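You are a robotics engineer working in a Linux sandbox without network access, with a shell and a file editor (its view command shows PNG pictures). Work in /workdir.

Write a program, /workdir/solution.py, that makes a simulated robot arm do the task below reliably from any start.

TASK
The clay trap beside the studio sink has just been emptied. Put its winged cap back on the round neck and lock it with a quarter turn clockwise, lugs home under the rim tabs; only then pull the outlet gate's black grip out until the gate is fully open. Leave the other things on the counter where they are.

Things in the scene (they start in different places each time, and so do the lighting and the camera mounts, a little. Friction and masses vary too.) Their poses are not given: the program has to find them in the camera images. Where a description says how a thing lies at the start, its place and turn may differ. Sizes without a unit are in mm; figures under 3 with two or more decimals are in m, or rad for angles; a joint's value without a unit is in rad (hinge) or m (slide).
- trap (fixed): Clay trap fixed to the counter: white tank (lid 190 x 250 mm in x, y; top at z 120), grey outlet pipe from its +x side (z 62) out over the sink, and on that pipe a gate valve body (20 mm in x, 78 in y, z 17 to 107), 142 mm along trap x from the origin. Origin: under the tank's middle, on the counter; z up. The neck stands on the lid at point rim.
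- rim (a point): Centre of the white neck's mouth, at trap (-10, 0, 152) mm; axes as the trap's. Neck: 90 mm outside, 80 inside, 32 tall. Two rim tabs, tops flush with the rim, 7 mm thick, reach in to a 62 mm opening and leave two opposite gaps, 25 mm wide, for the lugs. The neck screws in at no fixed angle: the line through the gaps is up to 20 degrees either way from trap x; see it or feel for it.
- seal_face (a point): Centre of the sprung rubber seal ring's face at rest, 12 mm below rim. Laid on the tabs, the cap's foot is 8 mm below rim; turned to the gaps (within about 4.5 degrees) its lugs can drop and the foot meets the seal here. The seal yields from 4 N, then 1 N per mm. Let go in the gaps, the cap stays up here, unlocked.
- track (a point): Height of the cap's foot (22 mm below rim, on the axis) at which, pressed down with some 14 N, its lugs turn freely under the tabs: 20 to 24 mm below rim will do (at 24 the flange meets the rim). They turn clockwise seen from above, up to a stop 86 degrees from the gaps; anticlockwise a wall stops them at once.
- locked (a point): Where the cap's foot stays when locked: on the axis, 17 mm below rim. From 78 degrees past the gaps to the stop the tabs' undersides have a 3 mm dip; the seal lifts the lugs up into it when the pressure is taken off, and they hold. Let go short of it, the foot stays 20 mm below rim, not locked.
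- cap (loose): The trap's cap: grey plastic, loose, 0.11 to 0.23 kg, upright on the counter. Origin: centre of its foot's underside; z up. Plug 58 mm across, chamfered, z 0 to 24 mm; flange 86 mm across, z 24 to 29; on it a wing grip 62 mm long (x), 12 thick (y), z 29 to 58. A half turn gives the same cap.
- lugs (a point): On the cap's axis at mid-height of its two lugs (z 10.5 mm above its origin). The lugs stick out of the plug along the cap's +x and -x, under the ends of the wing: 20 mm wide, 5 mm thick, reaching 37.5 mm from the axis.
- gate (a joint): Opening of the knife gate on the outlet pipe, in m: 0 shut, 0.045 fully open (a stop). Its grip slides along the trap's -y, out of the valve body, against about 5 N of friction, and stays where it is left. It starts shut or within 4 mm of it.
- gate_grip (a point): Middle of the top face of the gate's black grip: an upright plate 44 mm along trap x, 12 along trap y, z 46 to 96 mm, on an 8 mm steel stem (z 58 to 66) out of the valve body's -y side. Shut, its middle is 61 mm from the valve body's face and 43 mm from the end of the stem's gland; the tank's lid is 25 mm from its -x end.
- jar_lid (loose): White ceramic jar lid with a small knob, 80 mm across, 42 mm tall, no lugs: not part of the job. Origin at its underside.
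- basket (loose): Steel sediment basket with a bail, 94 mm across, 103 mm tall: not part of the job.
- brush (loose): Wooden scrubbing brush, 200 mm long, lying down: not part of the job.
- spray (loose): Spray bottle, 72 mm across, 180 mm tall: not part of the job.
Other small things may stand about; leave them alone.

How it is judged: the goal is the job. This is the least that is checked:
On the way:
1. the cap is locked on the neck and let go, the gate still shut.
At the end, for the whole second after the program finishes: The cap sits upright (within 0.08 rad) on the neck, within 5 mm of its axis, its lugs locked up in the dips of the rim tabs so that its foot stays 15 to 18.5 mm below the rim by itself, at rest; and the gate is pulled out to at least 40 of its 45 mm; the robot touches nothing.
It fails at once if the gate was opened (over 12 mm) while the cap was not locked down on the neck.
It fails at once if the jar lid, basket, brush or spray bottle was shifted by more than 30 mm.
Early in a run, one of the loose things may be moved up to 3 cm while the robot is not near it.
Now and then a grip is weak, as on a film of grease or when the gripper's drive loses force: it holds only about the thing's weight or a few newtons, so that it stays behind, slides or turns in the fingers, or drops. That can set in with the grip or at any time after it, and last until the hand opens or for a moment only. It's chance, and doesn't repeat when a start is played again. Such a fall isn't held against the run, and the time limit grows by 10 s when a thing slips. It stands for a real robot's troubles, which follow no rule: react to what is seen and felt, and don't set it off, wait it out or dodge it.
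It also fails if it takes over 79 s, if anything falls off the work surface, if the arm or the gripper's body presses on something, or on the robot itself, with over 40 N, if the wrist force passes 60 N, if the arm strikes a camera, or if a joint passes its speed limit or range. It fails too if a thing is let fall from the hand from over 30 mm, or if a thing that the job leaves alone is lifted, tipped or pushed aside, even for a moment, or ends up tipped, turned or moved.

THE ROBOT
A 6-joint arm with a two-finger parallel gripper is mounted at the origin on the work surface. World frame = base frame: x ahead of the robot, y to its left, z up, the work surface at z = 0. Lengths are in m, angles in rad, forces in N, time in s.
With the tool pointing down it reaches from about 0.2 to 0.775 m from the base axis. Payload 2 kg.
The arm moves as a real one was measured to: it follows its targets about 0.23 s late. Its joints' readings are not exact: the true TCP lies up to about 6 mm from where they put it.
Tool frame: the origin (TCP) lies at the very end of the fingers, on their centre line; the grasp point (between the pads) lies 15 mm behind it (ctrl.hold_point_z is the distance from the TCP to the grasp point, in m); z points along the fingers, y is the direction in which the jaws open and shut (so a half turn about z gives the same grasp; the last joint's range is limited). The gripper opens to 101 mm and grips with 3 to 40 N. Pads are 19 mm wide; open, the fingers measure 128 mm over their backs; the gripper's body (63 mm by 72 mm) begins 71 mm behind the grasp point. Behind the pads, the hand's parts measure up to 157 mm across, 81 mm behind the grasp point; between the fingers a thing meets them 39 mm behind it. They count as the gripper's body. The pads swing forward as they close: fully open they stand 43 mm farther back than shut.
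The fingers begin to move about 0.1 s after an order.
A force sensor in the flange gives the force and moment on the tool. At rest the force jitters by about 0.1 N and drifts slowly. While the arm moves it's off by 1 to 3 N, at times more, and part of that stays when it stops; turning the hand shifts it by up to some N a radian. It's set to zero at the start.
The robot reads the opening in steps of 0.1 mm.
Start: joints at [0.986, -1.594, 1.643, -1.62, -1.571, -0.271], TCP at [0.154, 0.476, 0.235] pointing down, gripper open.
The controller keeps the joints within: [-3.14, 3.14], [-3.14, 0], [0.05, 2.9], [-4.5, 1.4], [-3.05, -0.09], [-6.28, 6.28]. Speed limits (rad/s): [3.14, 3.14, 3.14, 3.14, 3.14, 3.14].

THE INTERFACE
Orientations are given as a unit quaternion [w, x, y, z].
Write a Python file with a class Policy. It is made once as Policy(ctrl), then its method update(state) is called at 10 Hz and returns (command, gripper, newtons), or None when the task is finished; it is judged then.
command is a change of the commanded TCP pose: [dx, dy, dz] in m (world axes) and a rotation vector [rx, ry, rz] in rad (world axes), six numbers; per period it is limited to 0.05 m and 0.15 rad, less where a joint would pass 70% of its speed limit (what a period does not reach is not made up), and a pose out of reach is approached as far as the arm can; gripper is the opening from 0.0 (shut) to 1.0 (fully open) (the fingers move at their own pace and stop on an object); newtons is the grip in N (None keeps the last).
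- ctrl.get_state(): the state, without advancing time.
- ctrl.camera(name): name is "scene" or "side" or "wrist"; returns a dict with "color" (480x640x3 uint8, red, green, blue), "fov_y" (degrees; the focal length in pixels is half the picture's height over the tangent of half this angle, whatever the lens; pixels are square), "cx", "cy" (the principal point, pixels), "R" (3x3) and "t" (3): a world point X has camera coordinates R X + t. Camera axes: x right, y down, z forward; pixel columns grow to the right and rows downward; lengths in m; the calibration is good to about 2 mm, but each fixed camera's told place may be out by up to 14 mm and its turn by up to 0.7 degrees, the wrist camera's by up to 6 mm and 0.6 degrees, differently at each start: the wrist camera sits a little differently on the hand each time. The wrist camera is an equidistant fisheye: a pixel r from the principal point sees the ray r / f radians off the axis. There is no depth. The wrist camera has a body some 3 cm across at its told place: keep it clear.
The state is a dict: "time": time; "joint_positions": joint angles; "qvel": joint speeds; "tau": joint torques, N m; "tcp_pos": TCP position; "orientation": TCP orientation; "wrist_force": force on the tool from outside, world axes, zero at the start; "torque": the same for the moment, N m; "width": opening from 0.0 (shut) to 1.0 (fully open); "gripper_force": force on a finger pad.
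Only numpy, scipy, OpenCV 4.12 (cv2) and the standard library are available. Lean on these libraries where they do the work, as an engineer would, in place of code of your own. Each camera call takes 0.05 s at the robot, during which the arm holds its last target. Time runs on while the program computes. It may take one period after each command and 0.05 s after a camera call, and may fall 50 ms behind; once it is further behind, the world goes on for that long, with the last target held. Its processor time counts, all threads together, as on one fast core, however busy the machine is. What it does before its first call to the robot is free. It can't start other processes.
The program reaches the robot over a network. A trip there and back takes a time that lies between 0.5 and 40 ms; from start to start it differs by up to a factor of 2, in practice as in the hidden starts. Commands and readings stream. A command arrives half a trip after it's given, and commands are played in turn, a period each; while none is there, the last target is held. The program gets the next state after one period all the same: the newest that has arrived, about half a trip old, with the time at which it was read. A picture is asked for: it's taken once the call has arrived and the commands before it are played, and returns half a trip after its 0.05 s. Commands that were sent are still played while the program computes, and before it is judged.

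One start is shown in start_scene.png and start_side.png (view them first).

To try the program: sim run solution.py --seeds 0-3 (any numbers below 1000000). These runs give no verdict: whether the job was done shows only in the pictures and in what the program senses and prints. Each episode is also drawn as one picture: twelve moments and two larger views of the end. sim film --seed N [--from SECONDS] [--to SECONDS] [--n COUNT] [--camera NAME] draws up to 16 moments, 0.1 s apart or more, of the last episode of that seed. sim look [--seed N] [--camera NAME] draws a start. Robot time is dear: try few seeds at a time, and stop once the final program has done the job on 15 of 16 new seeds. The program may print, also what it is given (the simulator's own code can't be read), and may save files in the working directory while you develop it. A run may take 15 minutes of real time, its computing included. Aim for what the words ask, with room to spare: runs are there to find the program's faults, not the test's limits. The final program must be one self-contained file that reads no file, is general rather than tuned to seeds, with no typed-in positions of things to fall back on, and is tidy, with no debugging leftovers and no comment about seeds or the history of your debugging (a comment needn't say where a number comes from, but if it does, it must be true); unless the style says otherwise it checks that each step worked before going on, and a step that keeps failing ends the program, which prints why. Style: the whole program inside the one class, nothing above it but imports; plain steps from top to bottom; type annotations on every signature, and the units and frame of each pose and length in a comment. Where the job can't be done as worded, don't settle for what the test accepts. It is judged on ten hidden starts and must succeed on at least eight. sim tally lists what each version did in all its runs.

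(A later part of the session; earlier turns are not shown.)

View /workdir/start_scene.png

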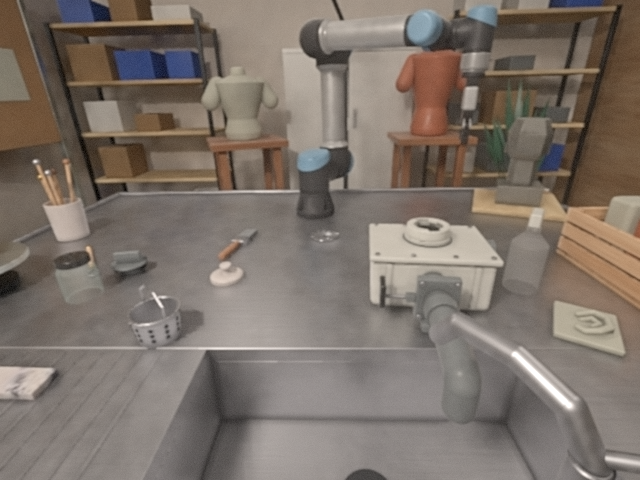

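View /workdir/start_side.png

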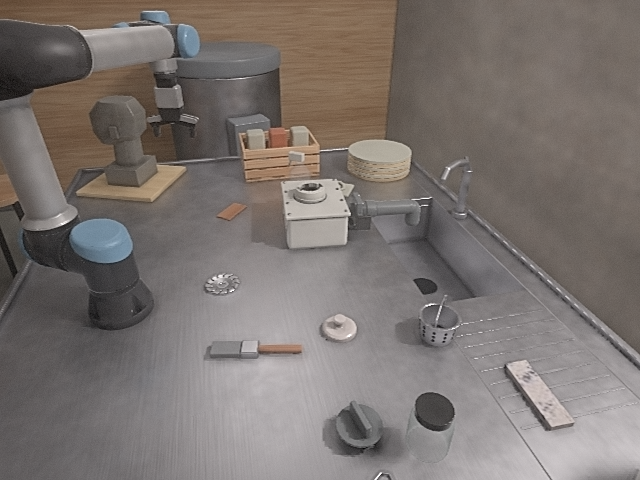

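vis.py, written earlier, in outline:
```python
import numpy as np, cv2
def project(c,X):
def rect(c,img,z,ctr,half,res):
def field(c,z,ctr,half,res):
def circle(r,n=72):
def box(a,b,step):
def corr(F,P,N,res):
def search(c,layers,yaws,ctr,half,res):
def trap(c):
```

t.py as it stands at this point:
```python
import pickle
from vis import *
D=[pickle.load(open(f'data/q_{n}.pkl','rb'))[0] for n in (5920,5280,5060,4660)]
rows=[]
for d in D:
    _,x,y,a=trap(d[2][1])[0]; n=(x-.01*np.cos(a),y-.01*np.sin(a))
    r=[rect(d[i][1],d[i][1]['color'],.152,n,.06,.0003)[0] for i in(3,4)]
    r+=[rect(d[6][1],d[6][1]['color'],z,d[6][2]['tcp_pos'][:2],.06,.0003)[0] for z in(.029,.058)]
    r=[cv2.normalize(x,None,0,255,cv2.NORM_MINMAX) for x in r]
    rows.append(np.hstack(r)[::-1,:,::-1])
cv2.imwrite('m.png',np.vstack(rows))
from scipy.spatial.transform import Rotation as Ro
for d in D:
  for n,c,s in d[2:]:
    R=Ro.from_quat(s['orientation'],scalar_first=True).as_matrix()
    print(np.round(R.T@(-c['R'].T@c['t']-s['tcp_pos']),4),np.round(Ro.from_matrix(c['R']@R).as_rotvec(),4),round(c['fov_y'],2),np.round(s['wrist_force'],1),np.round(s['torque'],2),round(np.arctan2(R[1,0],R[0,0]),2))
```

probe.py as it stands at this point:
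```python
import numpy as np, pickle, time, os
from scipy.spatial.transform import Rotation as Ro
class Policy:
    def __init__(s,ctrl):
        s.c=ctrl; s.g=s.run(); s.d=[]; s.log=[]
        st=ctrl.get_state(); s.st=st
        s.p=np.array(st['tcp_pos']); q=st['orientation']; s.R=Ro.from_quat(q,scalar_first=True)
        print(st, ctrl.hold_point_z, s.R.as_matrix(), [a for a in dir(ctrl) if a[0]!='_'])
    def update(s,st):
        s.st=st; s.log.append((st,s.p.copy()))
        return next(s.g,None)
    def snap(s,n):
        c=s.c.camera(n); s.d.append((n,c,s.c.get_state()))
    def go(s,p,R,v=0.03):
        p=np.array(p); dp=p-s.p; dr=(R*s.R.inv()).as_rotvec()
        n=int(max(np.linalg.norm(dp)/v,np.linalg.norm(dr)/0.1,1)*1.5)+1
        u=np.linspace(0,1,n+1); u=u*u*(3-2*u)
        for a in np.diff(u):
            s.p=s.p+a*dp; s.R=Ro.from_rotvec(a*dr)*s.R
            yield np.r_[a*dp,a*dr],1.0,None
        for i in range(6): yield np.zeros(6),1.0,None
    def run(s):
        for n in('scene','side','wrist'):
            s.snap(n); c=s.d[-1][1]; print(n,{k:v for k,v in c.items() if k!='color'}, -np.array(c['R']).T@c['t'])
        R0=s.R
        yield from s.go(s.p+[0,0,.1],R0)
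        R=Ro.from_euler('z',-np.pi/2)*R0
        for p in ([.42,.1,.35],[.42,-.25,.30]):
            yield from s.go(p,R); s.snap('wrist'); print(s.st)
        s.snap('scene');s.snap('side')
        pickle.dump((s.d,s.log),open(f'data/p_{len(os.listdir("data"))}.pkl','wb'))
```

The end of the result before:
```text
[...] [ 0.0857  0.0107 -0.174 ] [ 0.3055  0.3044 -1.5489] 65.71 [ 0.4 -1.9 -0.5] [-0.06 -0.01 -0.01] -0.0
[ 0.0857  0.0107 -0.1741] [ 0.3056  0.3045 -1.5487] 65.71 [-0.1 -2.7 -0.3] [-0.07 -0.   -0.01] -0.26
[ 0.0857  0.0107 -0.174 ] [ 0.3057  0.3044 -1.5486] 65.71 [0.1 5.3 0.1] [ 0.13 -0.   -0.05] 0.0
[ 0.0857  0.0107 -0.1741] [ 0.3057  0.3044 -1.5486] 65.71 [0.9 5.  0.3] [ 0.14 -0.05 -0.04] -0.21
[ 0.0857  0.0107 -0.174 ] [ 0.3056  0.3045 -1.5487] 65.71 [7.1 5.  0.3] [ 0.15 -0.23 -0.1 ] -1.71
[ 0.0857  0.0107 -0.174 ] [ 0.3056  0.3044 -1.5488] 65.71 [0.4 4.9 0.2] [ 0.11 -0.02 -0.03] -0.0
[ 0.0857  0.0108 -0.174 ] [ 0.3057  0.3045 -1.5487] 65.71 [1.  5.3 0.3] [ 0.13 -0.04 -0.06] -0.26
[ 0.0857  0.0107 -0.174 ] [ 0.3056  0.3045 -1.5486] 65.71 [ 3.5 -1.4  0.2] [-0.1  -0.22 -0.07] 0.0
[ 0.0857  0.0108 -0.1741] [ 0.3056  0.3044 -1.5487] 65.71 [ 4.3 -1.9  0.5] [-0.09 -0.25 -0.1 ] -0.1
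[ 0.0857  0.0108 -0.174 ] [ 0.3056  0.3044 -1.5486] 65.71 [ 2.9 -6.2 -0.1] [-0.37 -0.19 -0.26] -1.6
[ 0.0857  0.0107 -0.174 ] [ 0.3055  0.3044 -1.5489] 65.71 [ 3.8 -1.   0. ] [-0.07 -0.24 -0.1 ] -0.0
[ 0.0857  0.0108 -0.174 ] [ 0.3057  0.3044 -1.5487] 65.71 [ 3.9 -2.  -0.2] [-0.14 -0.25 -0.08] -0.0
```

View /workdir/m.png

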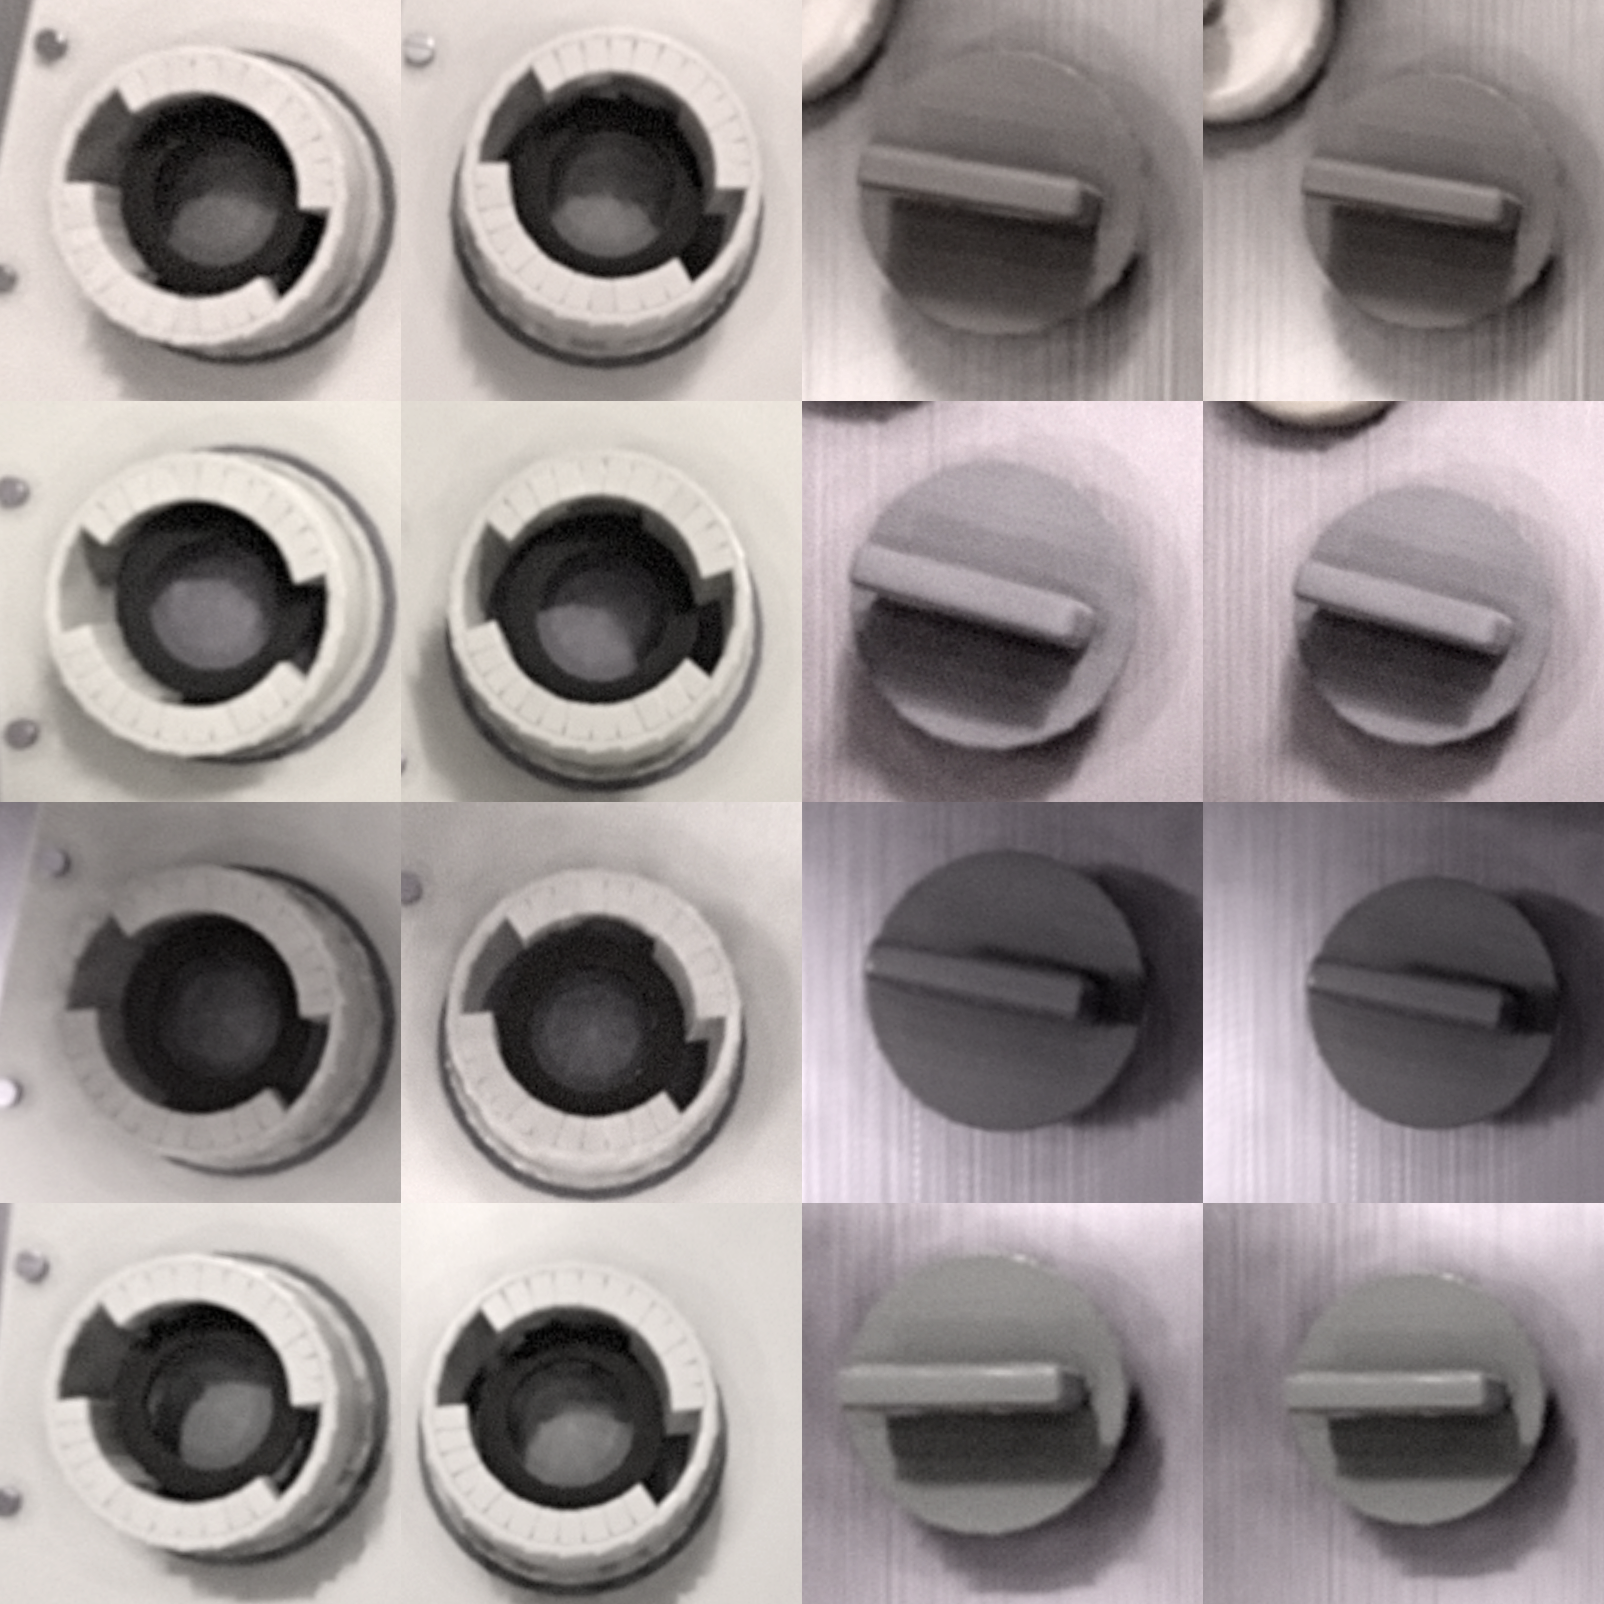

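```bash
cd /workdir; cat > t2.py <<'E'
import pickle,time
from vis import *
from scipy.spatial.transform import Rotation as Ro
from scipy.optimize import least_squares
from scipy.ndimage import gaussian_filter1d
np.set_printoptions(precision=2,suppress=True,linewidth=160)
def corrected(c,m):
    R=Ro.from_rotvec(m[3:6]).as_matrix(); return dict(c,R=R@c['R'],t=R@c['t']+m[:3],fov_y=c['fov_y']*(1+m[6]))
def model(q):
    P,N=box(.19,.25,.008); P=P+.01; Z=np.full(len(P),-.032)
    g=np.exp(1j*q[6]); h=q[7]
    e=np.exp(1j*np.radians(np.linspace(28,152,30))); e=np.r_[e,-e]*g
    o=np.exp(1j*np.radians(np.linspace(-14,14,7))); o=np.r_[o,-o]*g
    r=np.linspace(.033,.038,6); sp=[];sn=[]
    for s in(1,-1):
        for k in(1,-1):
            d=s*g*np.exp(1j*k*h); sp.append(r*d); sn.append(-k*1j*d+0*r)
    P=np.r_[P,.031*e,.04*o,np.concatenate(sp)]; N=np.r_[N,-e,-o,np.concatenate(sn)]; Z=np.r_[Z,np.zeros(len(P)-len(Z))]
    R=Ro.from_rotvec([q[3],q[4],0])*Ro.from_euler('z',q[5])
    return R.apply(np.c_[P.real,P.imag,Z])+q[:3],R.apply(np.c_[N.real,N.imag,0*Z])
def edges(c,g,P,N,reach):
    s=np.arange(-reach-.001,reach+.001,.0002)
    uv=project(c,P[:,None]+s[:,None]*N[:,None]).astype('f4')
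    prof=cv2.remap(g,uv,None,cv2.INTER_CUBIC,borderMode=cv2.BORDER_REPLICATE)
    d=-gaussian_filter1d(prof,2,axis=1,order=1,mode='nearest')
    k=(d*np.exp(-.5*(s/reach)**2)).argmax(1); i=np.arange(len(P))
    u=uv[i,k]; t=project(c,P+1e-3*np.cross([0,0,1],N))-project(c,P); n=t[:,::-1]*[1,-1]; n/=np.linalg.norm(n,axis=1)[:,None]
    ok=(d[i,k]>.8)&(u[:,1]>3)&(u[:,1]<290)&(u[:,0]>3)&(u[:,0]<636)
    return u,n,ok
def fit(cs,q0,fsig=1e-6):
    x0=np.r_[np.zeros(7),q0]; sig=np.r_[[.003]*3,[.006]*3,fsig,.02,.02,.004,.005,.005,.1,.2,.02]; x=x0.copy()
    gs=[cv2.cvtColor(c['color'],cv2.COLOR_RGB2GRAY).astype('f4') for c in cs]
    for reach in(.01,.005,.003,.0015):
        P,N=model(x[7:]); M=[edges(corrected(c,x),g,P,N,reach) for c,g in zip(cs,gs)]
        def res(x):
            P,_=model(x[7:]); return np.concatenate([((project(corrected(c,x),P)-u)*n).sum(1)[ok] for c,(u,n,ok) in zip(cs,M)]+[(x-x0)/sig*.7])
        r=least_squares(res,x,x_scale=sig,loss='cauchy',f_scale=reach*400,max_nfev=15); x=r.x
    return x,r.fun,M
import sys
rows=[]
for n in (5920,5280,5060,4660):
    d=pickle.load(open(f'data/q_{n}.pkl','rb'))[0]
    _,x,y,a=trap(d[2][1])[0]; nk=(x-.01*np.cos(a),y-.01*np.sin(a))
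    for idx,fs in(((2,3,4),1e-6),((3,4),.01),((3,4),1e-6)):
        t=time.time();cs=[d[i][1] for i in idx]
        X,f,M=fit(cs,np.r_[nk,.152,0,0,a,-.25,.37],fs)
        print(X[:3]*1e3,np.degrees(X[3:6]),round(X[6]*100,2),X[7:10]*1e3,np.degrees(X[10:]),np.median(abs(f)).round(2),(abs(f)<1).mean().round(2),len(f),round(time.time()-t,2))
    r=[]
    for c,(u,nn,ok) in zip(cs,M):
        im=cv2.resize(c['color'][:340,100:540,::-1],None,fx=2,fy=2)
        for p,o in zip(project(corrected(c,X),model(X[7:])[0]),ok): cv2.circle(im,tuple(np.round((p-[100,0]+.25)*2).astype(int).tolist()),1,(0,255,0) if o else(0,0,255),-1)
        r.append(im)
    rows.append(np.hstack(r))
cv2.imwrite('m.png',np.vstack(rows[:2]))
E
python3 t2.py
```

View /workdir/m.png

```text
[0.51 7.83 1.57] [0.54 0.26 0.18] 0.0 [506.33  32.26 150.33] [  0.44  -0.97 -11.92 -17.3   22.68] 0.27 0.97 541 0.22
[-0.48  6.25 -0.5 ] [0.5  0.47 0.06] 1.37 [506.28  32.37 153.83] [  0.45  -1.1  -12.13 -17.33  22.78] 0.19 0.98 331 0.23
[-0.95  7.85  1.45] [0.57 0.56 0.07] 0.0 [506.22  32.35 150.49] [  0.55  -1.12 -12.13 -17.32  22.73] 0.2 0.96 331 0.27
[-0.07  1.78 -0.29] [ 0.31  0.03 -0.38] 0.0 [485.35  90.93 153.57] [  0.36  -0.99   1.77 -13.06  22.62] 0.28 0.98 543 0.2
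[ 0.45  0.5  -0.93] [ 0.1  -0.09 -0.05] 0.45 [485.4   90.84 154.85] [  0.32  -1.06   2.07 -13.06  22.75] 0.28 0.93 335 0.2
[ 0.37  0.98 -0.46] [ 0.1  -0.07 -0.04] 0.0 [485.38  90.85 153.58] [  0.3   -1.08   2.1  -13.08  22.73] 0.31 0.93 335 0.2
[0.94 2.36 4.83] [ 0.68 -0.27 -0.01] 0.0 [491.89 118.87 151.1 ] [  0.4   -0.21 -12.07 -12.55  23.06] 0.24 0.95 519 0.21
[ 2.15 -0.75 -0.76] [ 0.12 -0.5  -0.09] 1.81 [492.05 119.01 152.73] [  0.2   -0.23 -12.03 -12.55  23.17] 0.19 0.94 332 0.2
[2.02 0.21 1.51] [-0.06 -0.47 -0.1 ] 0.0 [492.03 118.98 147.96] [  0.01  -0.13 -11.95 -12.62  23.22] 0.17 0.95 330 0.19
[ 3.92 -1.26  0.48] [ 0.4  -0.48  1.13] 0.0 [450.24 255.4  150.1 ] [  0.24  -0.46  -5.15 -18.02  22.77] 0.25 0.96 500 0.27
[  2.13  -2.41 -14.05] [ 0.36 -0.04 -0.04] 4.82 [450.25 256.01 151.87] [ -0.4   -0.91  -6.72 -17.67  22.8 ] 0.23 0.89 339 0.32
[ 1.34 -1.07  0.47] [0.53 0.1  0.02] 0.0 [450.06 255.88 150.28] [  0.54  -0.66  -6.47 -17.87  22.87] 0.22 0.93 323 0.22
```

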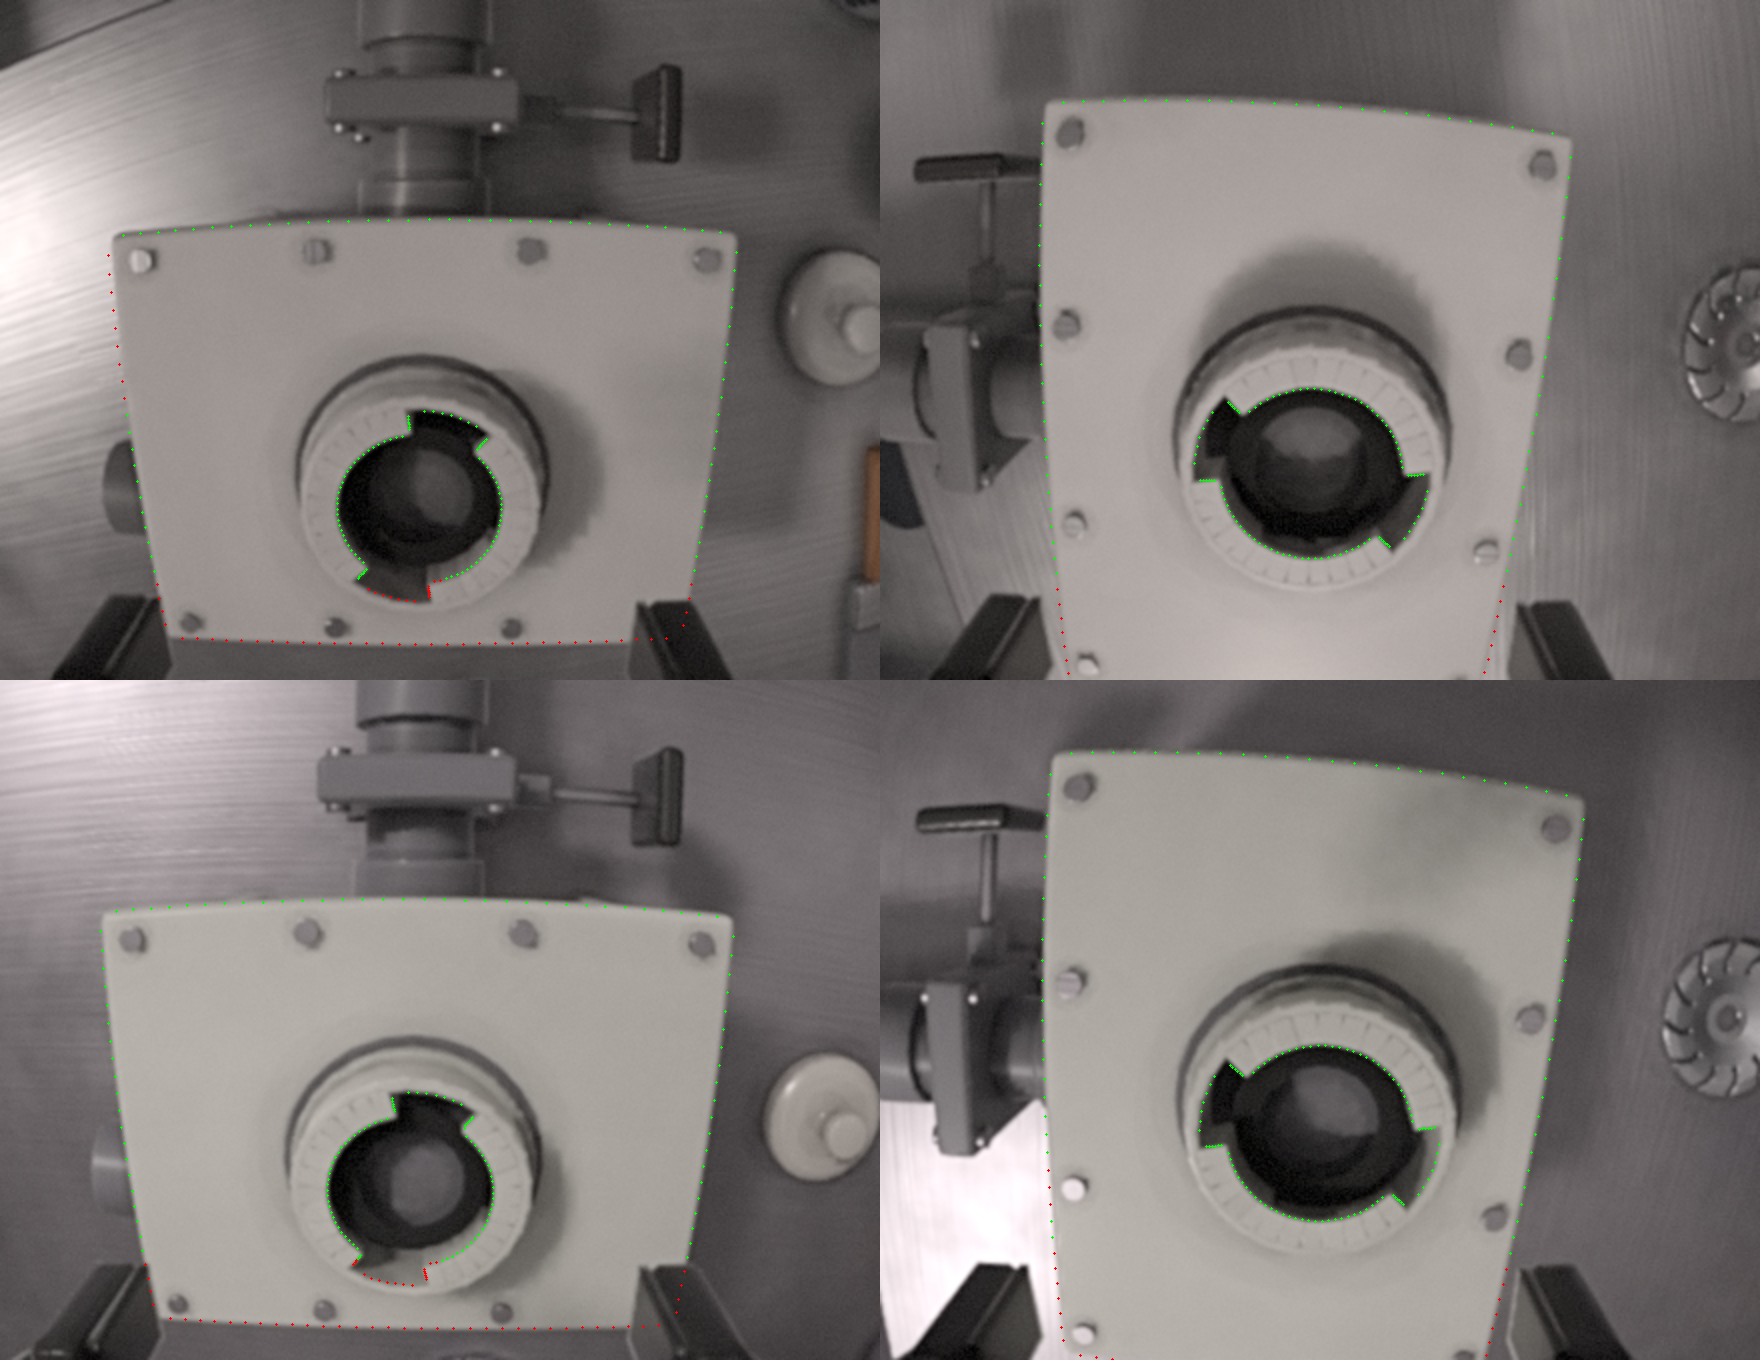

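```bash
cd /workdir; cat > solution.py <<'E'
from collections.abc import Callable, Generator
from typing import Any, NamedTuple

import cv2
import numpy as np
from scipy.ndimage import gaussian_filter1d
from scipy.optimize import least_squares
from scipy.spatial.transform import Rotation


class Policy:
    """Locks the winged cap on the clay trap, then opens the outlet gate."""

    Command = tuple[np.ndarray, float, float]
    Steps = Generator[Command, None, Any]
    View = dict[str, Any]

    class Failure(Exception):
        """A step cannot be done; the program ends."""

    class Retry(Exception):
        """A step did not work and is worth another try."""

    class Outline(NamedTuple):
        points: np.ndarray
        normals: np.ndarray
        sign: np.ndarray

    PERIOD = 0.1
    OPEN, NARROW = 0.101, 0.034
    RIM_Z, LID_Z = 0.152, 0.120
    FLANGE_Z, WING_Z = 0.029, 0.058
    TRAVEL_Z = 0.215
    STOP = np.radians(86)

    def __init__(self, ctrl: Any) -> None:
        self.ctrl = ctrl
        self.state = ctrl.get_state()
        self.pos = self.tcp()
        self.yaw = self.tcp_yaw()
        self.opening = self.OPEN
        self.newtons = 40.0
        self.holding = False
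        self.mount = np.zeros(7)
        self.rim = np.zeros(3)
        self.trap_yaw = 0.0
        self.gap_yaw = 0.0
        self.z_error = 0.0
        self.steps = self.job()

    def update(self, state: dict[str, Any]) -> Command | None:
        self.state = state
        try:
            return next(self.steps, None)
        except (self.Failure, self.Retry) as error:
            self.say(f"stopped: {error}")
            return None

    def say(self, text: str) -> None:
        print(f"{self.state['time']:5.1f} s  {text}")

    # ---------------------------------------------------------------- the job

    def job(self) -> Steps:
        yield from self.measure_trap()
        yield from self.lock_cap()
        yield from self.open_gate()
        self.say("done: cap locked, gate open")

    def measure_trap(self) -> Steps:
        yield from self.move([0.45, 0.12, 0.37], 0.0)
        views = [self.look()]
        score, pose = self.search(views[0], self.trap_layers(), [0.5, 0.1, self.RIM_Z], 0.4, 0.004,
                                  np.radians(np.arange(-45, 46, 3)))[0]
        if score < 0.4:
            raise self.Failure("the trap is not in sight")
        for turn in (-np.pi / 2, 0.0):
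            yield from self.move([*pose[:2], self.TRAVEL_Z], pose[3] + turn)
            views.append(self.look())
        gap_score, gaps = self.search(views[-1], [self.mouth(0.0)], pose[:3], 0.02, 0.0007,
                                      pose[3] + np.radians(np.arange(-30, 31, 3)))[0]
        start = np.r_[gaps[:2], self.RIM_Z, pose[3], 0, 0, gaps[3] - pose[3], self.mount]
        spread = np.r_[0.02, 0.02, 0.003, 0.1, 0.005, 0.005, 0.2, [0.003] * 3, [0.005] * 3, 0.004]
        x, share = self.fit(views, self.trap_outline, start, spread, (0.008, 0.005, 0.003, 0.0015))
        self.say(f"trap {score:.2f} {gap_score:.2f} {share:.2f} {np.round(x[:3] * 1e3, 1)} {np.degrees(x[3:7]).round(1)} {(x[7:]*1e3).round(1)}")
        if share < 0.6:
            raise self.Failure("the trap's outline does not fit the pictures")
        self.rim, self.trap_yaw, self.gap_yaw, self.mount = x[:3], x[3], x[3] + x[6], x[7:]

    def lock_cap(self) -> Steps:
        cap = None
        for _ in range(5):
            try:
                if cap is None:
                    cap = yield from self.find_cap()
                yield from self.grasp_cap(cap)
                if self.under_tabs(cap):
                    offset = np.zeros(4)
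                else:
                    offset = yield from self.carry_cap()
                    yield from self.insert_cap(offset)
                yield from self.press_cap()
                yield from self.turn_cap(offset)
            except self.Retry as error:
                self.say(f"again: {error}")
            cap = yield from self.let_go_and_look()
            if cap is not None and self.is_locked(cap):
                return
        raise self.Failure("the cap could not be locked, so the gate stays shut")

    def find_cap(self) -> Steps:
        for station in ([0.5, -0.25, 0.33], [*self.rim[:2], 0.37]):
            self.opening = self.OPEN
            yield from self.move(station, 0.0)
            view = self.look()
            yaws = np.radians(np.arange(-90, 90, 7.5))
            found = self.search(view, self.cap_layers(), [*station[:2], 0.0], 0.33, 0.002, yaws)
            self.say(f"candidates {[(round(s, 2), p.round(3).tolist()) for s, p in found]}")
            for score, guess in found:
                if score < 0.25 or not 0.25 < np.hypot(*guess[:2]) < 0.76:
                    continue
                cap = yield from self.inspect_cap(guess)
                if cap is not None:
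                    return cap
                yield from self.rise()
        raise self.Failure("no upright cap is in sight")

    def inspect_cap(self, guess: np.ndarray) -> Steps:
        spot = guess[:3] + self.turned([-0.035, 0, 0.11], guess[3])
        yield from self.move([*spot[:2], max(spot[2], self.TRAVEL_Z)], guess[3], settle=False)
        yield from self.move(spot, guess[3])
        return self.see_cap(guess)

    def see_cap(self, guess: np.ndarray) -> np.ndarray | None:
        view = self.look()
        score, pose = self.search(view, self.cap_layers(), guess[:3], 0.05, 0.0012,
                                  guess[3] + np.radians(np.arange(-90, 90, 4)))[0]
        x, share = self.fit([view], self.cap_outline, np.r_[pose, 0, 0],
                            np.array([0.01, 0.01, 0.008, 0.1, 0.005, 0.005]), (0.003, 0.002, 0.001))
        self.say(f"cap {score:.2f} {share:.2f} {np.round(x[:3] * 1e3, 1)} {np.degrees(x[3:]).round(1)}")
        return x[:4] if score > 0.35 and share > 0.45 else None

    def grasp_cap(self, cap: np.ndarray) -> Steps:
        self.opening = self.NARROW
        flange = cap[2] + self.FLANGE_Z
        yield from self.move([*cap[:2], flange + 0.045], cap[3], settle=False)
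        yield from self.move([*cap[:2], flange + 0.006], cap[3], speed=0.1)
        if not (yield from self.feel([0, 0, -1], 0.02, 0.006, 4.0)):
            raise self.Retry("the fingers did not meet the cap's flange")
        self.z_error = self.pos[2] + 0.004 - flange
        self.say(f"z error {self.z_error * 1e3:.1f}")
        yield from self.move(self.pos + [0, 0, 0.005], self.yaw, settle=False)
        yield from self.shut(40.0)

    def carry_cap(self) -> Steps:
        self.holding = True
        height = self.rim[2] + self.z_error + self.FLANGE_Z + 0.018
        yield from self.move([*self.pos[:2], max(height, self.pos[2] + 0.03)], self.yaw, settle=False)
        yield from self.move([*self.rim[:2], height], self.gap_yaw)
        start = np.r_[self.tcp() - [0, 0, self.FLANGE_Z + 0.001 + self.z_error], self.yaw, 0, 0]
        x, share = self.fit([self.look()], self.cap_outline, start,
                            np.array([0.005, 0.002, 0.003, 0.02, 0.02, 0.02]), (0.005, 0.003, 0.001))
        offset = np.r_[self.turned(x[:3] - start[:3], -self.yaw), x[3] - start[3]]
        self.say(f"in hand {share:.2f} {(offset[:3] * 1e3).round(1)} {np.degrees(x[3:] - start[3:]).round(1)}")
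        return offset * [1, 0, 0, 0]

    def insert_cap(self, offset: np.ndarray) -> Steps:
        level = self.rim[2] + self.z_error + self.FLANGE_Z + 0.001
        axis = self.rim - self.turned(offset[:3], self.yaw)
        yield from self.move([*axis[:2], level + 0.004], self.yaw)
        if (yield from self.feel([0, 0, -1], 0.020, 0.008, 14.0)):
            raise self.Retry("the cap did not enter the gaps")

    def press_cap(self) -> Steps:
        self.holding = True
        if not (yield from self.feel([0, 0, -1], 0.018, 0.005, 21.0, tare=False)):
            raise self.Retry("the flange did not meet the rim")
        yield from self.move(self.pos + [0, 0, 0.0018], self.yaw)

    def turn_cap(self, offset: np.ndarray) -> Steps:
        axis = self.pos + self.turned(offset[:3], self.yaw)
        while (angle := self.gap_yaw - self.yaw) < self.STOP + np.radians(5):
            yaw = self.yaw - (0.06 if angle < self.STOP - 0.15 else 0.015)
            yield from self.send(axis - self.turned(offset[:3], yaw), yaw)
            if abs(self.state["torque"][2] - self.zero[5]) > 0.8:
                break
        yield from self.move(self.pos, self.tcp_yaw() + 0.02)
        yield from self.move(self.pos + [0, 0, 0.004], self.yaw)

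    def let_go_and_look(self) -> Steps:
        self.holding = False
        self.opening = self.NARROW
        yield from self.wait(0.6)
        yield from self.move(self.pos + [0, 0, 0.04], self.yaw, settle=False)
        self.opening = self.OPEN
        return (yield from self.inspect_cap(np.r_[self.rim - [0, 0, 0.017], self.gap_yaw - np.pi / 4]))

    def under_tabs(self, cap: np.ndarray) -> bool:
        return bool(np.hypot(*(cap - np.r_[self.rim, 0])[:2]) < 0.006 and self.rim[2] - cap[2] > 0.013
                    and self.gap_yaw - cap[3] > np.radians(8))

    def is_locked(self, cap: np.ndarray) -> bool:
        self.say(f"depth {(self.rim[2] - cap[2]) * 1e3:.1f} angle {np.degrees(self.gap_yaw - cap[3]):.1f}")
        return self.under_tabs(cap) and self.gap_yaw - cap[3] > np.radians(80)

    def open_gate(self) -> Steps:
        out = self.turned([0, -1, 0], self.trap_yaw)
        shut = self.rim + self.turned([0.152, -0.100, 0.096 - self.RIM_Z], self.trap_yaw)
        for _ in range(4):
            grip = yield from self.see_grip(shut + 0.022 * out)
            gate = (grip - shut) @ out
            self.say(f"gate {gate * 1e3:.1f} {((grip - shut) * 1e3).round(1)}")
            if gate > 0.042:
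                return
            try:
                self.opening = self.NARROW
                yield from self.move([*grip[:2], self.pos[2] - 0.04], self.trap_yaw, settle=False)
                yield from self.move([*grip[:2], shut[2] + self.z_error + 0.008], self.trap_yaw)
                if (yield from self.feel([0, 0, -1], 0.030, 0.025, 8.0)):
                    raise self.Retry("the fingers landed on something at the gate")
                yield from self.shut(20.0)
                yield from self.feel(out, 0.038 - gate, 0.025, 20.0)
                yield from self.feel(out, 0.014, 0.006, 15.0, tare=False)
                yield from self.move(self.pos - 0.0005 * out, self.yaw, settle=False)
            except self.Retry as error:
                self.say(f"again: {error}")
            self.opening = self.NARROW
            yield from self.wait(0.6)
            yield from self.rise()
        raise self.Failure("the gate would not open fully")

    def see_grip(self, guess: np.ndarray) -> Steps:
        self.opening = self.OPEN
        spot = guess + self.turned([-0.07, 0.011, 0], self.trap_yaw)
        yield from self.move([*spot[:2], self.TRAVEL_Z], self.trap_yaw)
        view = self.look()
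        top = self.box(0.044, 0.012, 0.0, -1)
        score, pose = self.search(view, [top], guess, 0.03, 0.001, np.array([self.trap_yaw]))[0]
        x, share = self.fit([view], lambda x, eye: self.placed(top, x), np.r_[pose, 0, 0],
                            np.array([0.005, 0.005, 1e-4, 0.01, 1e-4, 1e-4]), (0.002, 0.001))
        self.say(f"grip {score:.2f} {share:.2f}")
        if score < 0.3:
            raise self.Failure("the gate's grip is not in sight")
        return x[:3]

    # ---------------------------------------------------------------- motion

    def tcp(self) -> np.ndarray:
        return np.array(self.state["tcp_pos"])

    def tcp_yaw(self) -> float:
        x_axis = Rotation.from_quat(self.state["orientation"], scalar_first=True).apply([1, 0, 0])
        return float(np.arctan2(x_axis[1], x_axis[0]))

    def wrench(self) -> np.ndarray:
        return np.r_[self.state["wrist_force"], self.state["torque"]]

    @staticmethod
    def turned(vector: Any, yaw: float) -> np.ndarray:
        return Rotation.from_euler("z", yaw).apply(vector)

    def send(self, pos: np.ndarray, yaw: float) -> Steps:
        change = np.r_[pos - self.pos, 0, 0, yaw - self.yaw]
        self.pos, self.yaw = np.array(pos), yaw
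        yield change, self.opening / self.OPEN, self.newtons
        if self.holding and self.state["width"] * self.OPEN < 0.007:
            raise self.Retry("the cap slipped out of the fingers")

    def wait(self, seconds: float) -> Steps:
        for _ in range(round(seconds / self.PERIOD)):
            yield from self.send(self.pos, self.yaw)

    def move(self, pos: Any, yaw: float, speed: float = 0.4, settle: bool = True) -> Steps:
        start, start_yaw = self.pos, self.yaw
        way, turn = np.array(pos) - start, yaw - start_yaw
        length = np.linalg.norm(way)
        seconds = max(1.5 * length / speed, 1.5 * abs(turn) / 1.4, np.sqrt(6 * length / 1.5))
        count = int(seconds / self.PERIOD) + 1
        for u in np.arange(1, count + 1) / count:
            share = u * u * (3 - 2 * u)
            yield from self.send(start + share * way, start_yaw + share * turn)
        if settle:
            yield from self.wait(0.3)
            for _ in range(8):
                if np.abs(self.state["qvel"]).max() < 0.008:
                    break
                yield from self.wait(0.1)

    def rise(self) -> Steps:
        yield from self.move([*self.pos[:2], max(self.pos[2], self.TRAVEL_Z)], self.yaw, settle=False)

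    def feel(self, direction: Any, length: float, speed: float, newtons: float, tare: bool = True) -> Steps:
        direction = np.array(direction, float)
        if tare:
            self.zero = self.wrench()
        start = self.pos
        count = int(abs(length) / speed / self.PERIOD) + 1
        for u in np.arange(1, count + 1) / count:
            yield from self.send(start + u * length * direction, self.yaw)
            if (self.zero - self.wrench())[:3] @ direction > newtons:
                yield from self.send(self.pos + direction * ((self.tcp() - self.pos) @ direction), self.yaw)
                return True
        return False

    def shut(self, newtons: float) -> Steps:
        self.opening, self.newtons = 0.0, newtons
        yield from self.wait(0.4)
        for _ in range(15):
            before = self.state["width"]
            yield from self.wait(0.1)
            if abs(before - self.state["width"]) < 0.002:
                break
        width = self.state["width"] * self.OPEN
        if not 0.009 < width < 0.015:
            raise self.Retry(f"the fingers shut to {width * 1e3:.1f} mm, not 12")

    # ---------------------------------------------------------------- shapes

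    def arc(self, radius: float, degrees: np.ndarray, z: float, sign: int) -> Outline:
        angles = np.radians(degrees)
        normals = np.c_[np.cos(angles), np.sin(angles), 0 * angles]
        return self.Outline(radius * normals + [0, 0, z], normals, np.full(len(angles), sign))

    def line(self, a: Any, b: Any, sign: int) -> Outline:
        way = np.subtract(b, a)
        count = int(np.clip(np.linalg.norm(way) / 0.002, 6, 30))
        normal = np.cross(way, [0, 0, 1]) / np.linalg.norm(way)
        return self.Outline(np.linspace(a, b, count + 2)[1:-1], np.tile(normal, (count, 1)), np.full(count, sign))

    def box(self, length: float, width: float, z: float, sign: int, x: float = 0.0) -> Outline:
        corners = np.array([[1, 1, 0], [-1, 1, 0], [-1, -1, 0], [1, -1, 0]]) * [length / 2, width / 2, 0] + [x, 0, z]
        return self.joined([self.line(corners[i - 1], corners[i], sign) for i in range(4)])

    def joined(self, outlines: list[Outline]) -> Outline:
        return self.Outline(*map(np.concatenate, zip(*outlines)))

    def placed(self, outline: Outline, pose: np.ndarray) -> Outline:
        turn = Rotation.from_euler("ZXY", pose[3:6])
        return self.Outline(turn.apply(outline.points) + pose[:3], turn.apply(outline.normals), outline.sign)

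    def mouth(self, gap_yaw: float) -> Outline:
        half = np.radians(22.8)
        ends = [np.array([np.cos(half), side * np.sin(half), 0]) for side in (1, -1)]
        one = self.joined([self.arc(0.031, np.linspace(28, 152, 30), 0.0, -1),
                           self.arc(0.040, np.linspace(-14, 14, 7), 0.0, -1),
                           self.line(0.039 * ends[0], 0.032 * ends[0], -1),
                           self.line(0.032 * ends[1], 0.039 * ends[1], -1)])
        return self.joined([self.placed(one, np.r_[0, 0, 0, gap_yaw + turn, 0, 0]) for turn in (0, np.pi)])

    def trap_layers(self) -> list[Outline]:
        return [self.box(0.19, 0.25, self.LID_Z - self.RIM_Z, 0, x=0.01),
                self.arc(0.031, np.arange(0, 360, 5), 0.0, 0)]

    def cap_layers(self) -> list[Outline]:
        return [self.arc(0.043, np.arange(0, 360, 4), self.FLANGE_Z, 0), self.box(0.062, 0.012, self.WING_Z - 0.002, 0)]

    def trap_outline(self, x: np.ndarray, eye: np.ndarray) -> Outline:
        return self.placed(self.joined([self.trap_layers()[0], self.mouth(x[6])]), x)

    def cap_outline(self, x: np.ndarray, eye: np.ndarray) -> Outline:
        flange, wing = (self.placed(layer, x) for layer in self.cap_layers())
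        flange.points[((eye - flange.points) * flange.normals).sum(1) > 0, 2] -= 0.005
        return self.joined([flange, wing])

    # ---------------------------------------------------------------- vision

    def look(self) -> View:
        view = dict(self.ctrl.camera("wrist"))
        grey = cv2.cvtColor(view["color"], cv2.COLOR_RGB2GRAY).astype(np.float32)
        view["grey"] = cv2.GaussianBlur(np.log(grey + 20), (0, 0), 0.7)
        return view

    @staticmethod
    def project(view: View, points: np.ndarray, mount: np.ndarray) -> np.ndarray:
        turn = Rotation.from_rotvec(mount[3:6]).as_matrix()
        local = points @ (turn @ view["R"]).T + turn @ view["t"] + mount[:3]
        focal = 240 / np.tan(np.radians(view["fov_y"]) / 2) * (1 + mount[6])
        radius = np.hypot(local[..., :1], local[..., 1:2]) + 1e-12
        return [view["cx"], view["cy"]] + local[..., :2] * focal * np.arctan2(radius, local[..., 2:]) / radius

    @staticmethod
    def in_sight(pixels: np.ndarray) -> np.ndarray:
        u, v = pixels[..., 0], pixels[..., 1]
        return (u > 2) & (u < 637) & (v > 2) & (v < np.where(np.abs(u - 295) < 95, 350, 285))

    def search(self, view: View, layers: list[Outline], centre: Any, half: float, cell: float,
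               yaws: np.ndarray) -> list[tuple[float, np.ndarray]]:
        scores = []
        for layer in layers:
            margin = int(np.linalg.norm(layer.points[:, :2], axis=1).max() / cell) + 2
            axis = cell * np.arange(-int(half / cell) - margin, int(half / cell) + margin + 1)
            grid = np.dstack(np.broadcast_arrays(axis, axis[:, None], layer.points[0, 2])) + centre
            pixels = self.project(view, grid, self.mount).astype(np.float32)
            plan = cv2.remap(view["grey"], pixels, None, cv2.INTER_LINEAR, borderMode=cv2.BORDER_REPLICATE)
            slope = (cv2.Sobel(plan, -1, 1, 0) + 1j * cv2.Sobel(plan, -1, 0, 1)) / 8
            field = self.in_sight(pixels) * slope ** 2 / (np.abs(slope) ** 2 + 0.015 ** 2)
            field = np.dstack([field.real, field.imag]).astype(np.float32)
            maps = []
            for yaw in yaws:
                points, normals, _ = self.placed(layer, np.r_[0, 0, 0, yaw, 0, 0])
                cells = np.round(points / cell).astype(int) + margin
                doubled = (normals[:, 0] + 1j * normals[:, 1]) ** 2 / len(points)
                template = np.zeros((2 * margin + 1, 2 * margin + 1, 2), np.float32)
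                np.add.at(template, (cells[:, 1], cells[:, 0]), np.c_[doubled.real, doubled.imag])
                maps.append(cv2.matchTemplate(field, template, cv2.TM_CCORR))
            scores.append(np.maximum(maps, 0))
        score = np.prod(scores, axis=0) ** (1 / len(layers))
        best, found = score.max(0), []
        for _ in range(3):
            _, peak, _, (col, row) = cv2.minMaxLoc(best)
            shift = (np.array([col, row]) - int(half / cell)) * cell
            found.append((peak, np.r_[np.add(centre, [*shift, 0]), yaws[score[:, row, col].argmax()]]))
            cv2.circle(best, (col, row), int(0.05 / cell), 0, -1)
        return found

    def edges(self, view: View, outline: Outline, mount: np.ndarray, reach: float) -> tuple[np.ndarray, ...]:
        points, normals, sign = outline
        across = np.arange(-reach - 0.001, reach + 0.001, 0.0002)
        pixels = self.project(view, points[:, None] + across[:, None] * normals[:, None], mount).astype(np.float32)
        profiles = cv2.remap(view["grey"], pixels, None, cv2.INTER_CUBIC, borderMode=cv2.BORDER_REPLICATE)
        drop = -gaussian_filter1d(np.exp(profiles), 2, order=1, mode="nearest") / np.exp(profiles).mean(1)[:, None]
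        drop = np.where(sign[:, None] == 0, np.abs(drop), sign[:, None] * drop * -1 * -1)
        pick = np.arange(len(points)), (drop * np.exp(-0.5 * (across / reach) ** 2)).argmax(1)
        along = self.project(view, points + 1e-3 * np.cross([0, 0, 1], normals), mount) - self.project(view, points, mount)
        square = along[:, ::-1] * [1, -1] / np.linalg.norm(along, axis=1)[:, None]
        seen = self.in_sight(pixels[pick])
        return pixels[pick], square, seen & (drop[pick] > 0.003), seen

    def fit(self, views: list[View], shape: Callable[[np.ndarray, np.ndarray], Outline], start: np.ndarray,
            spread: np.ndarray, reaches: tuple[float, ...]) -> tuple[np.ndarray, float]:
        def mount(x: np.ndarray) -> np.ndarray:
            return x[7:] if len(x) > 7 else self.mount

        def misses(x: np.ndarray) -> np.ndarray:
            points = shape(x, eye).points
            return np.concatenate([((self.project(view, points, mount(x)) - pixels) * square).sum(1)[good]
                                   for view, (pixels, square, good, _) in zip(views, found)])

        def cost(x: np.ndarray) -> np.ndarray:
            scale = 400 * reach
            return np.r_[scale * np.arctan(misses(x) / scale), (x - start) / spread]

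        x, eye = start, -views[0]["R"].T @ views[0]["t"]
        for reach in reaches:
            found = [self.edges(view, shape(x, eye), mount(x), reach) for view in views]
            x = least_squares(cost, x, x_scale=spread, max_nfev=8).x
        return x, float((np.abs(misses(x)) < 1).sum() / max(sum(f[3].sum() for f in found), 1))
E
sed -i 's/sign\[:, None\] \* drop \* -1 \* -1/sign[:, None] * drop/' solution.py
cat > mkdbg.sh <<'E'
sed 's/^class Policy:/class Base:/' solution.py > dbg.py
cat >> dbg.py <<'F'

import pickle
class Policy(Base):
    def __init__(s,c):
        s.L=[];s.V=[];s.F=[];s.S=[];super().__init__(c)
    def look(s):
        v=super().look(); s.V.append(({k:x for k,x in v.items() if k!='grey'},s.state,s.mount.copy())); return v
    def fit(s,views,shape,start,*a,**k):
        x,sh=super().fit(views,shape,start,*a,**k)
        v=views[-1]; s.F.append((len(s.V)-1,s.project(v,shape(x,-v['R'].T@v['t']).points,x[7:] if len(x)>7 else s.mount),start,x)); return x,sh
    def update(s,st):
        r=super().update(st)
        g=s.steps; n=[]
        while g is not None and hasattr(g,'gi_code'): n.append(g.gi_code.co_name); g=g.gi_yieldfrom
        s.L.append((st,s.pos.copy(),s.yaw,'/'.join(x for x in n[1:] if x not in('send','lock_cap'))))
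        if r is None or (st['time']>76 and len(s.L)%20==0):
            f=f'data/r_{s.rim[0]*1e3:.0f}_{s.rim[1]*1e3:.0f}.pkl'; pickle.dump((s.L,s.V,s.F,(s.rim,s.trap_yaw,s.gap_yaw)),open('/workdir/'+f,'wb')); print(f)
        return r
F
E
cat > show.py <<'E'
import pickle,sys,numpy as np,cv2
from scipy.spatial.transform import Rotation as Ro
L,V,F,(rim,ty,gy)=pickle.load(open(sys.argv[1],'rb'))
np.set_printoptions(precision=1,suppress=True,linewidth=200,formatter={'float':'{:6.1f}'.format})
for a in sys.argv[2:]:
    t0,t1=map(float,a.split('-'))
    for s,p,y,n in L:
        if t0<=s['time']<=t1:
            x=Ro.from_quat(s['orientation'],scalar_first=True).apply([1,0,0])
            print(f"{s['time']:.1f}",(s['tcp_pos']-rim)*1e3,f"{(p-rim)[2]*1e3:.1f} a {np.degrees(gy-np.arctan2(x[1],x[0])):.1f} {np.degrees(gy-y):.1f}",s['wrist_force'],f"{s['torque'][2]:.2f} w{s['width']*101:.1f} g{s['gripper_force']:.0f}",n)
I=[v['color'][...,::-1].copy() for v,_,_ in V]
for i,px,_,_ in F:
    for p in px[::2]: cv2.circle(I[i],tuple(np.round(p).astype(int).tolist()),0,(0,255,0),-1)
for im,(v,s,_) in zip(I,V): cv2.putText(im,f"{s['time']:.1f}",(5,470),0,.7,(0,255,255),2)
I=I[2:]
while len(I)%3: I.append(0*I[0])
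cv2.imwrite('m.png',np.vstack([np.hstack(I[i:i+3]) for i in range(0,len(I),3)]))
E
cat > off.py <<'E'
import pickle,time
from solution import *
np.set_printoptions(precision=3,suppress=True,linewidth=160)
class C:
    def get_state(s): return s.st
    def camera(s,n): return s.v
for n in (5920,5280,5060,4660):
    d=pickle.load(open(f'data/q_{n}.pkl','rb'))[0]
    c=C();c.st=d[2][2];p=Policy(c)
    it=iter([2,4,3,5,6]); c.camera=lambda n:d[next(it)][1]
    t=time.process_time();list(p.measure_trap());print(time.process_time()-t);t=time.process_time()
    f=p.search(p.look(),p.cap_layers(),[.5,-.25,0],.33,.002,np.radians(np.arange(-90,90,7.5)));print(f,time.process_time()-t);t=time.process_time()
    p.see_cap(f[0][1]);print(time.process_time()-t)
E
python3 off.py
```

```text
  2.7 s  trap 0.82 0.98 0.99 [506.6  32.3 152. ] [-12.2   0.4  -0.5 -17. ] [ 0.7  6.6  2.7  7.5  4.2  1.1 -1.6]
1.116161445
[(0.633424699306488, array([ 0.596, -0.292,  0.   , -0.131])), (0.4247812032699585, array([ 0.48 ,  0.048,  0.   , -0.131])), (0.3961455225944519, array([ 0.636, -0.028,  0.   ,  1.44 ]))] 0.8785991479999997
  2.7 s  cap 0.63 0.78 [ 595.8 -290.    -0.8] [-10.    0.1  -0. ]
0.41534427900000015
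  2.7 s  trap 0.83 0.95 0.99 [485.6  90.9 153.8] [  1.9   0.3  -0.5 -13.1] [ 0.4  1.9 -1.1  5.7 -1.2 -5.2 -2.8]
1.061219539
[(0.619462251663208, array([ 0.524, -0.272,  0.   , -0.262])), (0.3703111410140991, array([0.642, 0.042, 0.   , 1.309])), (0.3607373833656311, array([ 0.554, -0.002,  0.   ,  0.   ]))] 0.8869700600000003
  2.7 s  cap 0.75 0.91 [ 525.3 -270.8    0.1] [-14.8  -0.1  -0. ]
0.3625918989999999
  2.7 s  trap 0.75 0.97 0.97 [492.2 119.2 150.5] [-12.2   0.5  -0.3 -12.7] [ 0.3  1.3  2.2  7.8 -1.  -3.1 -4.3]
1.050246221
[(0.6459097266197205, array([ 0.506, -0.1  ,  0.   , -0.262])), (0.39844417572021484, array([ 0.536,  0.01 ,  0.   , -0.262])), (0.36590319871902466, array([ 0.596, -0.576,  0.   ,  0.   ]))] 0.9486925479999995
  2.7 s  cap 0.73 0.90 [504.5 -97.8  -3.9] [-7.   0.2 -0.1]
0.3689671299999997
  2.7 s  trap 0.74 0.98 0.98 [450.3 255.6 151.3] [ -5.5   0.4  -0.5 -17.9] [ 3.4 -1.6  0.1  8.  -6.1 17.5 -4.2]
0.9762269990000014
[(0.8041810393333435, array([ 0.456, -0.066,  0.   ,  0.   ])), (0.32803523540496826, array([ 0.418, -0.332,  0.   , -0.131])), (0.32204657793045044, array([0.424, 0.08 , 0.   , 0.   ]))] 0.8211784249999994
  2.7 s  cap 0.59 0.85 [454.8 -64.7  -3.5] [ 1.  -0.1 -0.1]
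0.3135039390000003
```

```bash
cd /workdir; sh mkdbg.sh; sim run dbg.py --seeds 2
```

```text
seed 2: ran (55.55 s, 1.52 s of it while the program computed)
  peaks (forces smoothed over 0.04 s; joint_speed as a share of its limit): {'wrist_N': 37.07, 'joint_speed': 0.5}
  printed:
      7.7 s  trap 0.82 0.98 0.98 [506.8  32.1 152.1] [-12.3   0.3  -0.6 -17. ] [ 0.8  6.2  2.5  5.7  4.4 -1.1 -2.2]
      9.8 s  candidates [(0.62, [0.596, -0.292, 0.0, -0.131]), (0.42, [0.48, 0.048, 0.0, -0.131]), (0.39, [0.522, -0.208, 0.0, 0.0])]
     12.5 s  cap 0.61 0.82 [ 5.963e+02 -2.907e+02 -4.000e-01] [-9.8  0.1 -0.1]
     15.8 s  z error 3.3
     19.3 s  in hand 0.73 [-0.5  0.2  1.1] [-0.3 -0.5 -0.6]
     33.4 s  cap 0.75 0.85 [508.   30.4 141.1] [-116.6   -0.2    0. ]
     33.4 s  depth 10.9 angle 87.3
     38.3 s  z error -3.5
     40.2 s  again: the cap slipped out of the fingers
     42.2 s  cap 0.75 0.78 [506.2  33.4 133.5] [-1.137e+02 -1.000e-01 -1.000e-01]
     42.2 s  depth 18.6 angle 84.4
     44.4 s  grip 0.55 0.84
     44.4 s  gate 1.0 [ 2.5 -1.6 -0. ]
     54.2 s  grip 0.87 0.95
     54.2 s  gate 45.1 [ -7.4 -44.6  -0. ]
     54.2 s  done: cap locked, gate open
    data/r_507_32.pkl
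seed 2 drawn, picture: /workdir/pics/film_6_2.png
1 run
```

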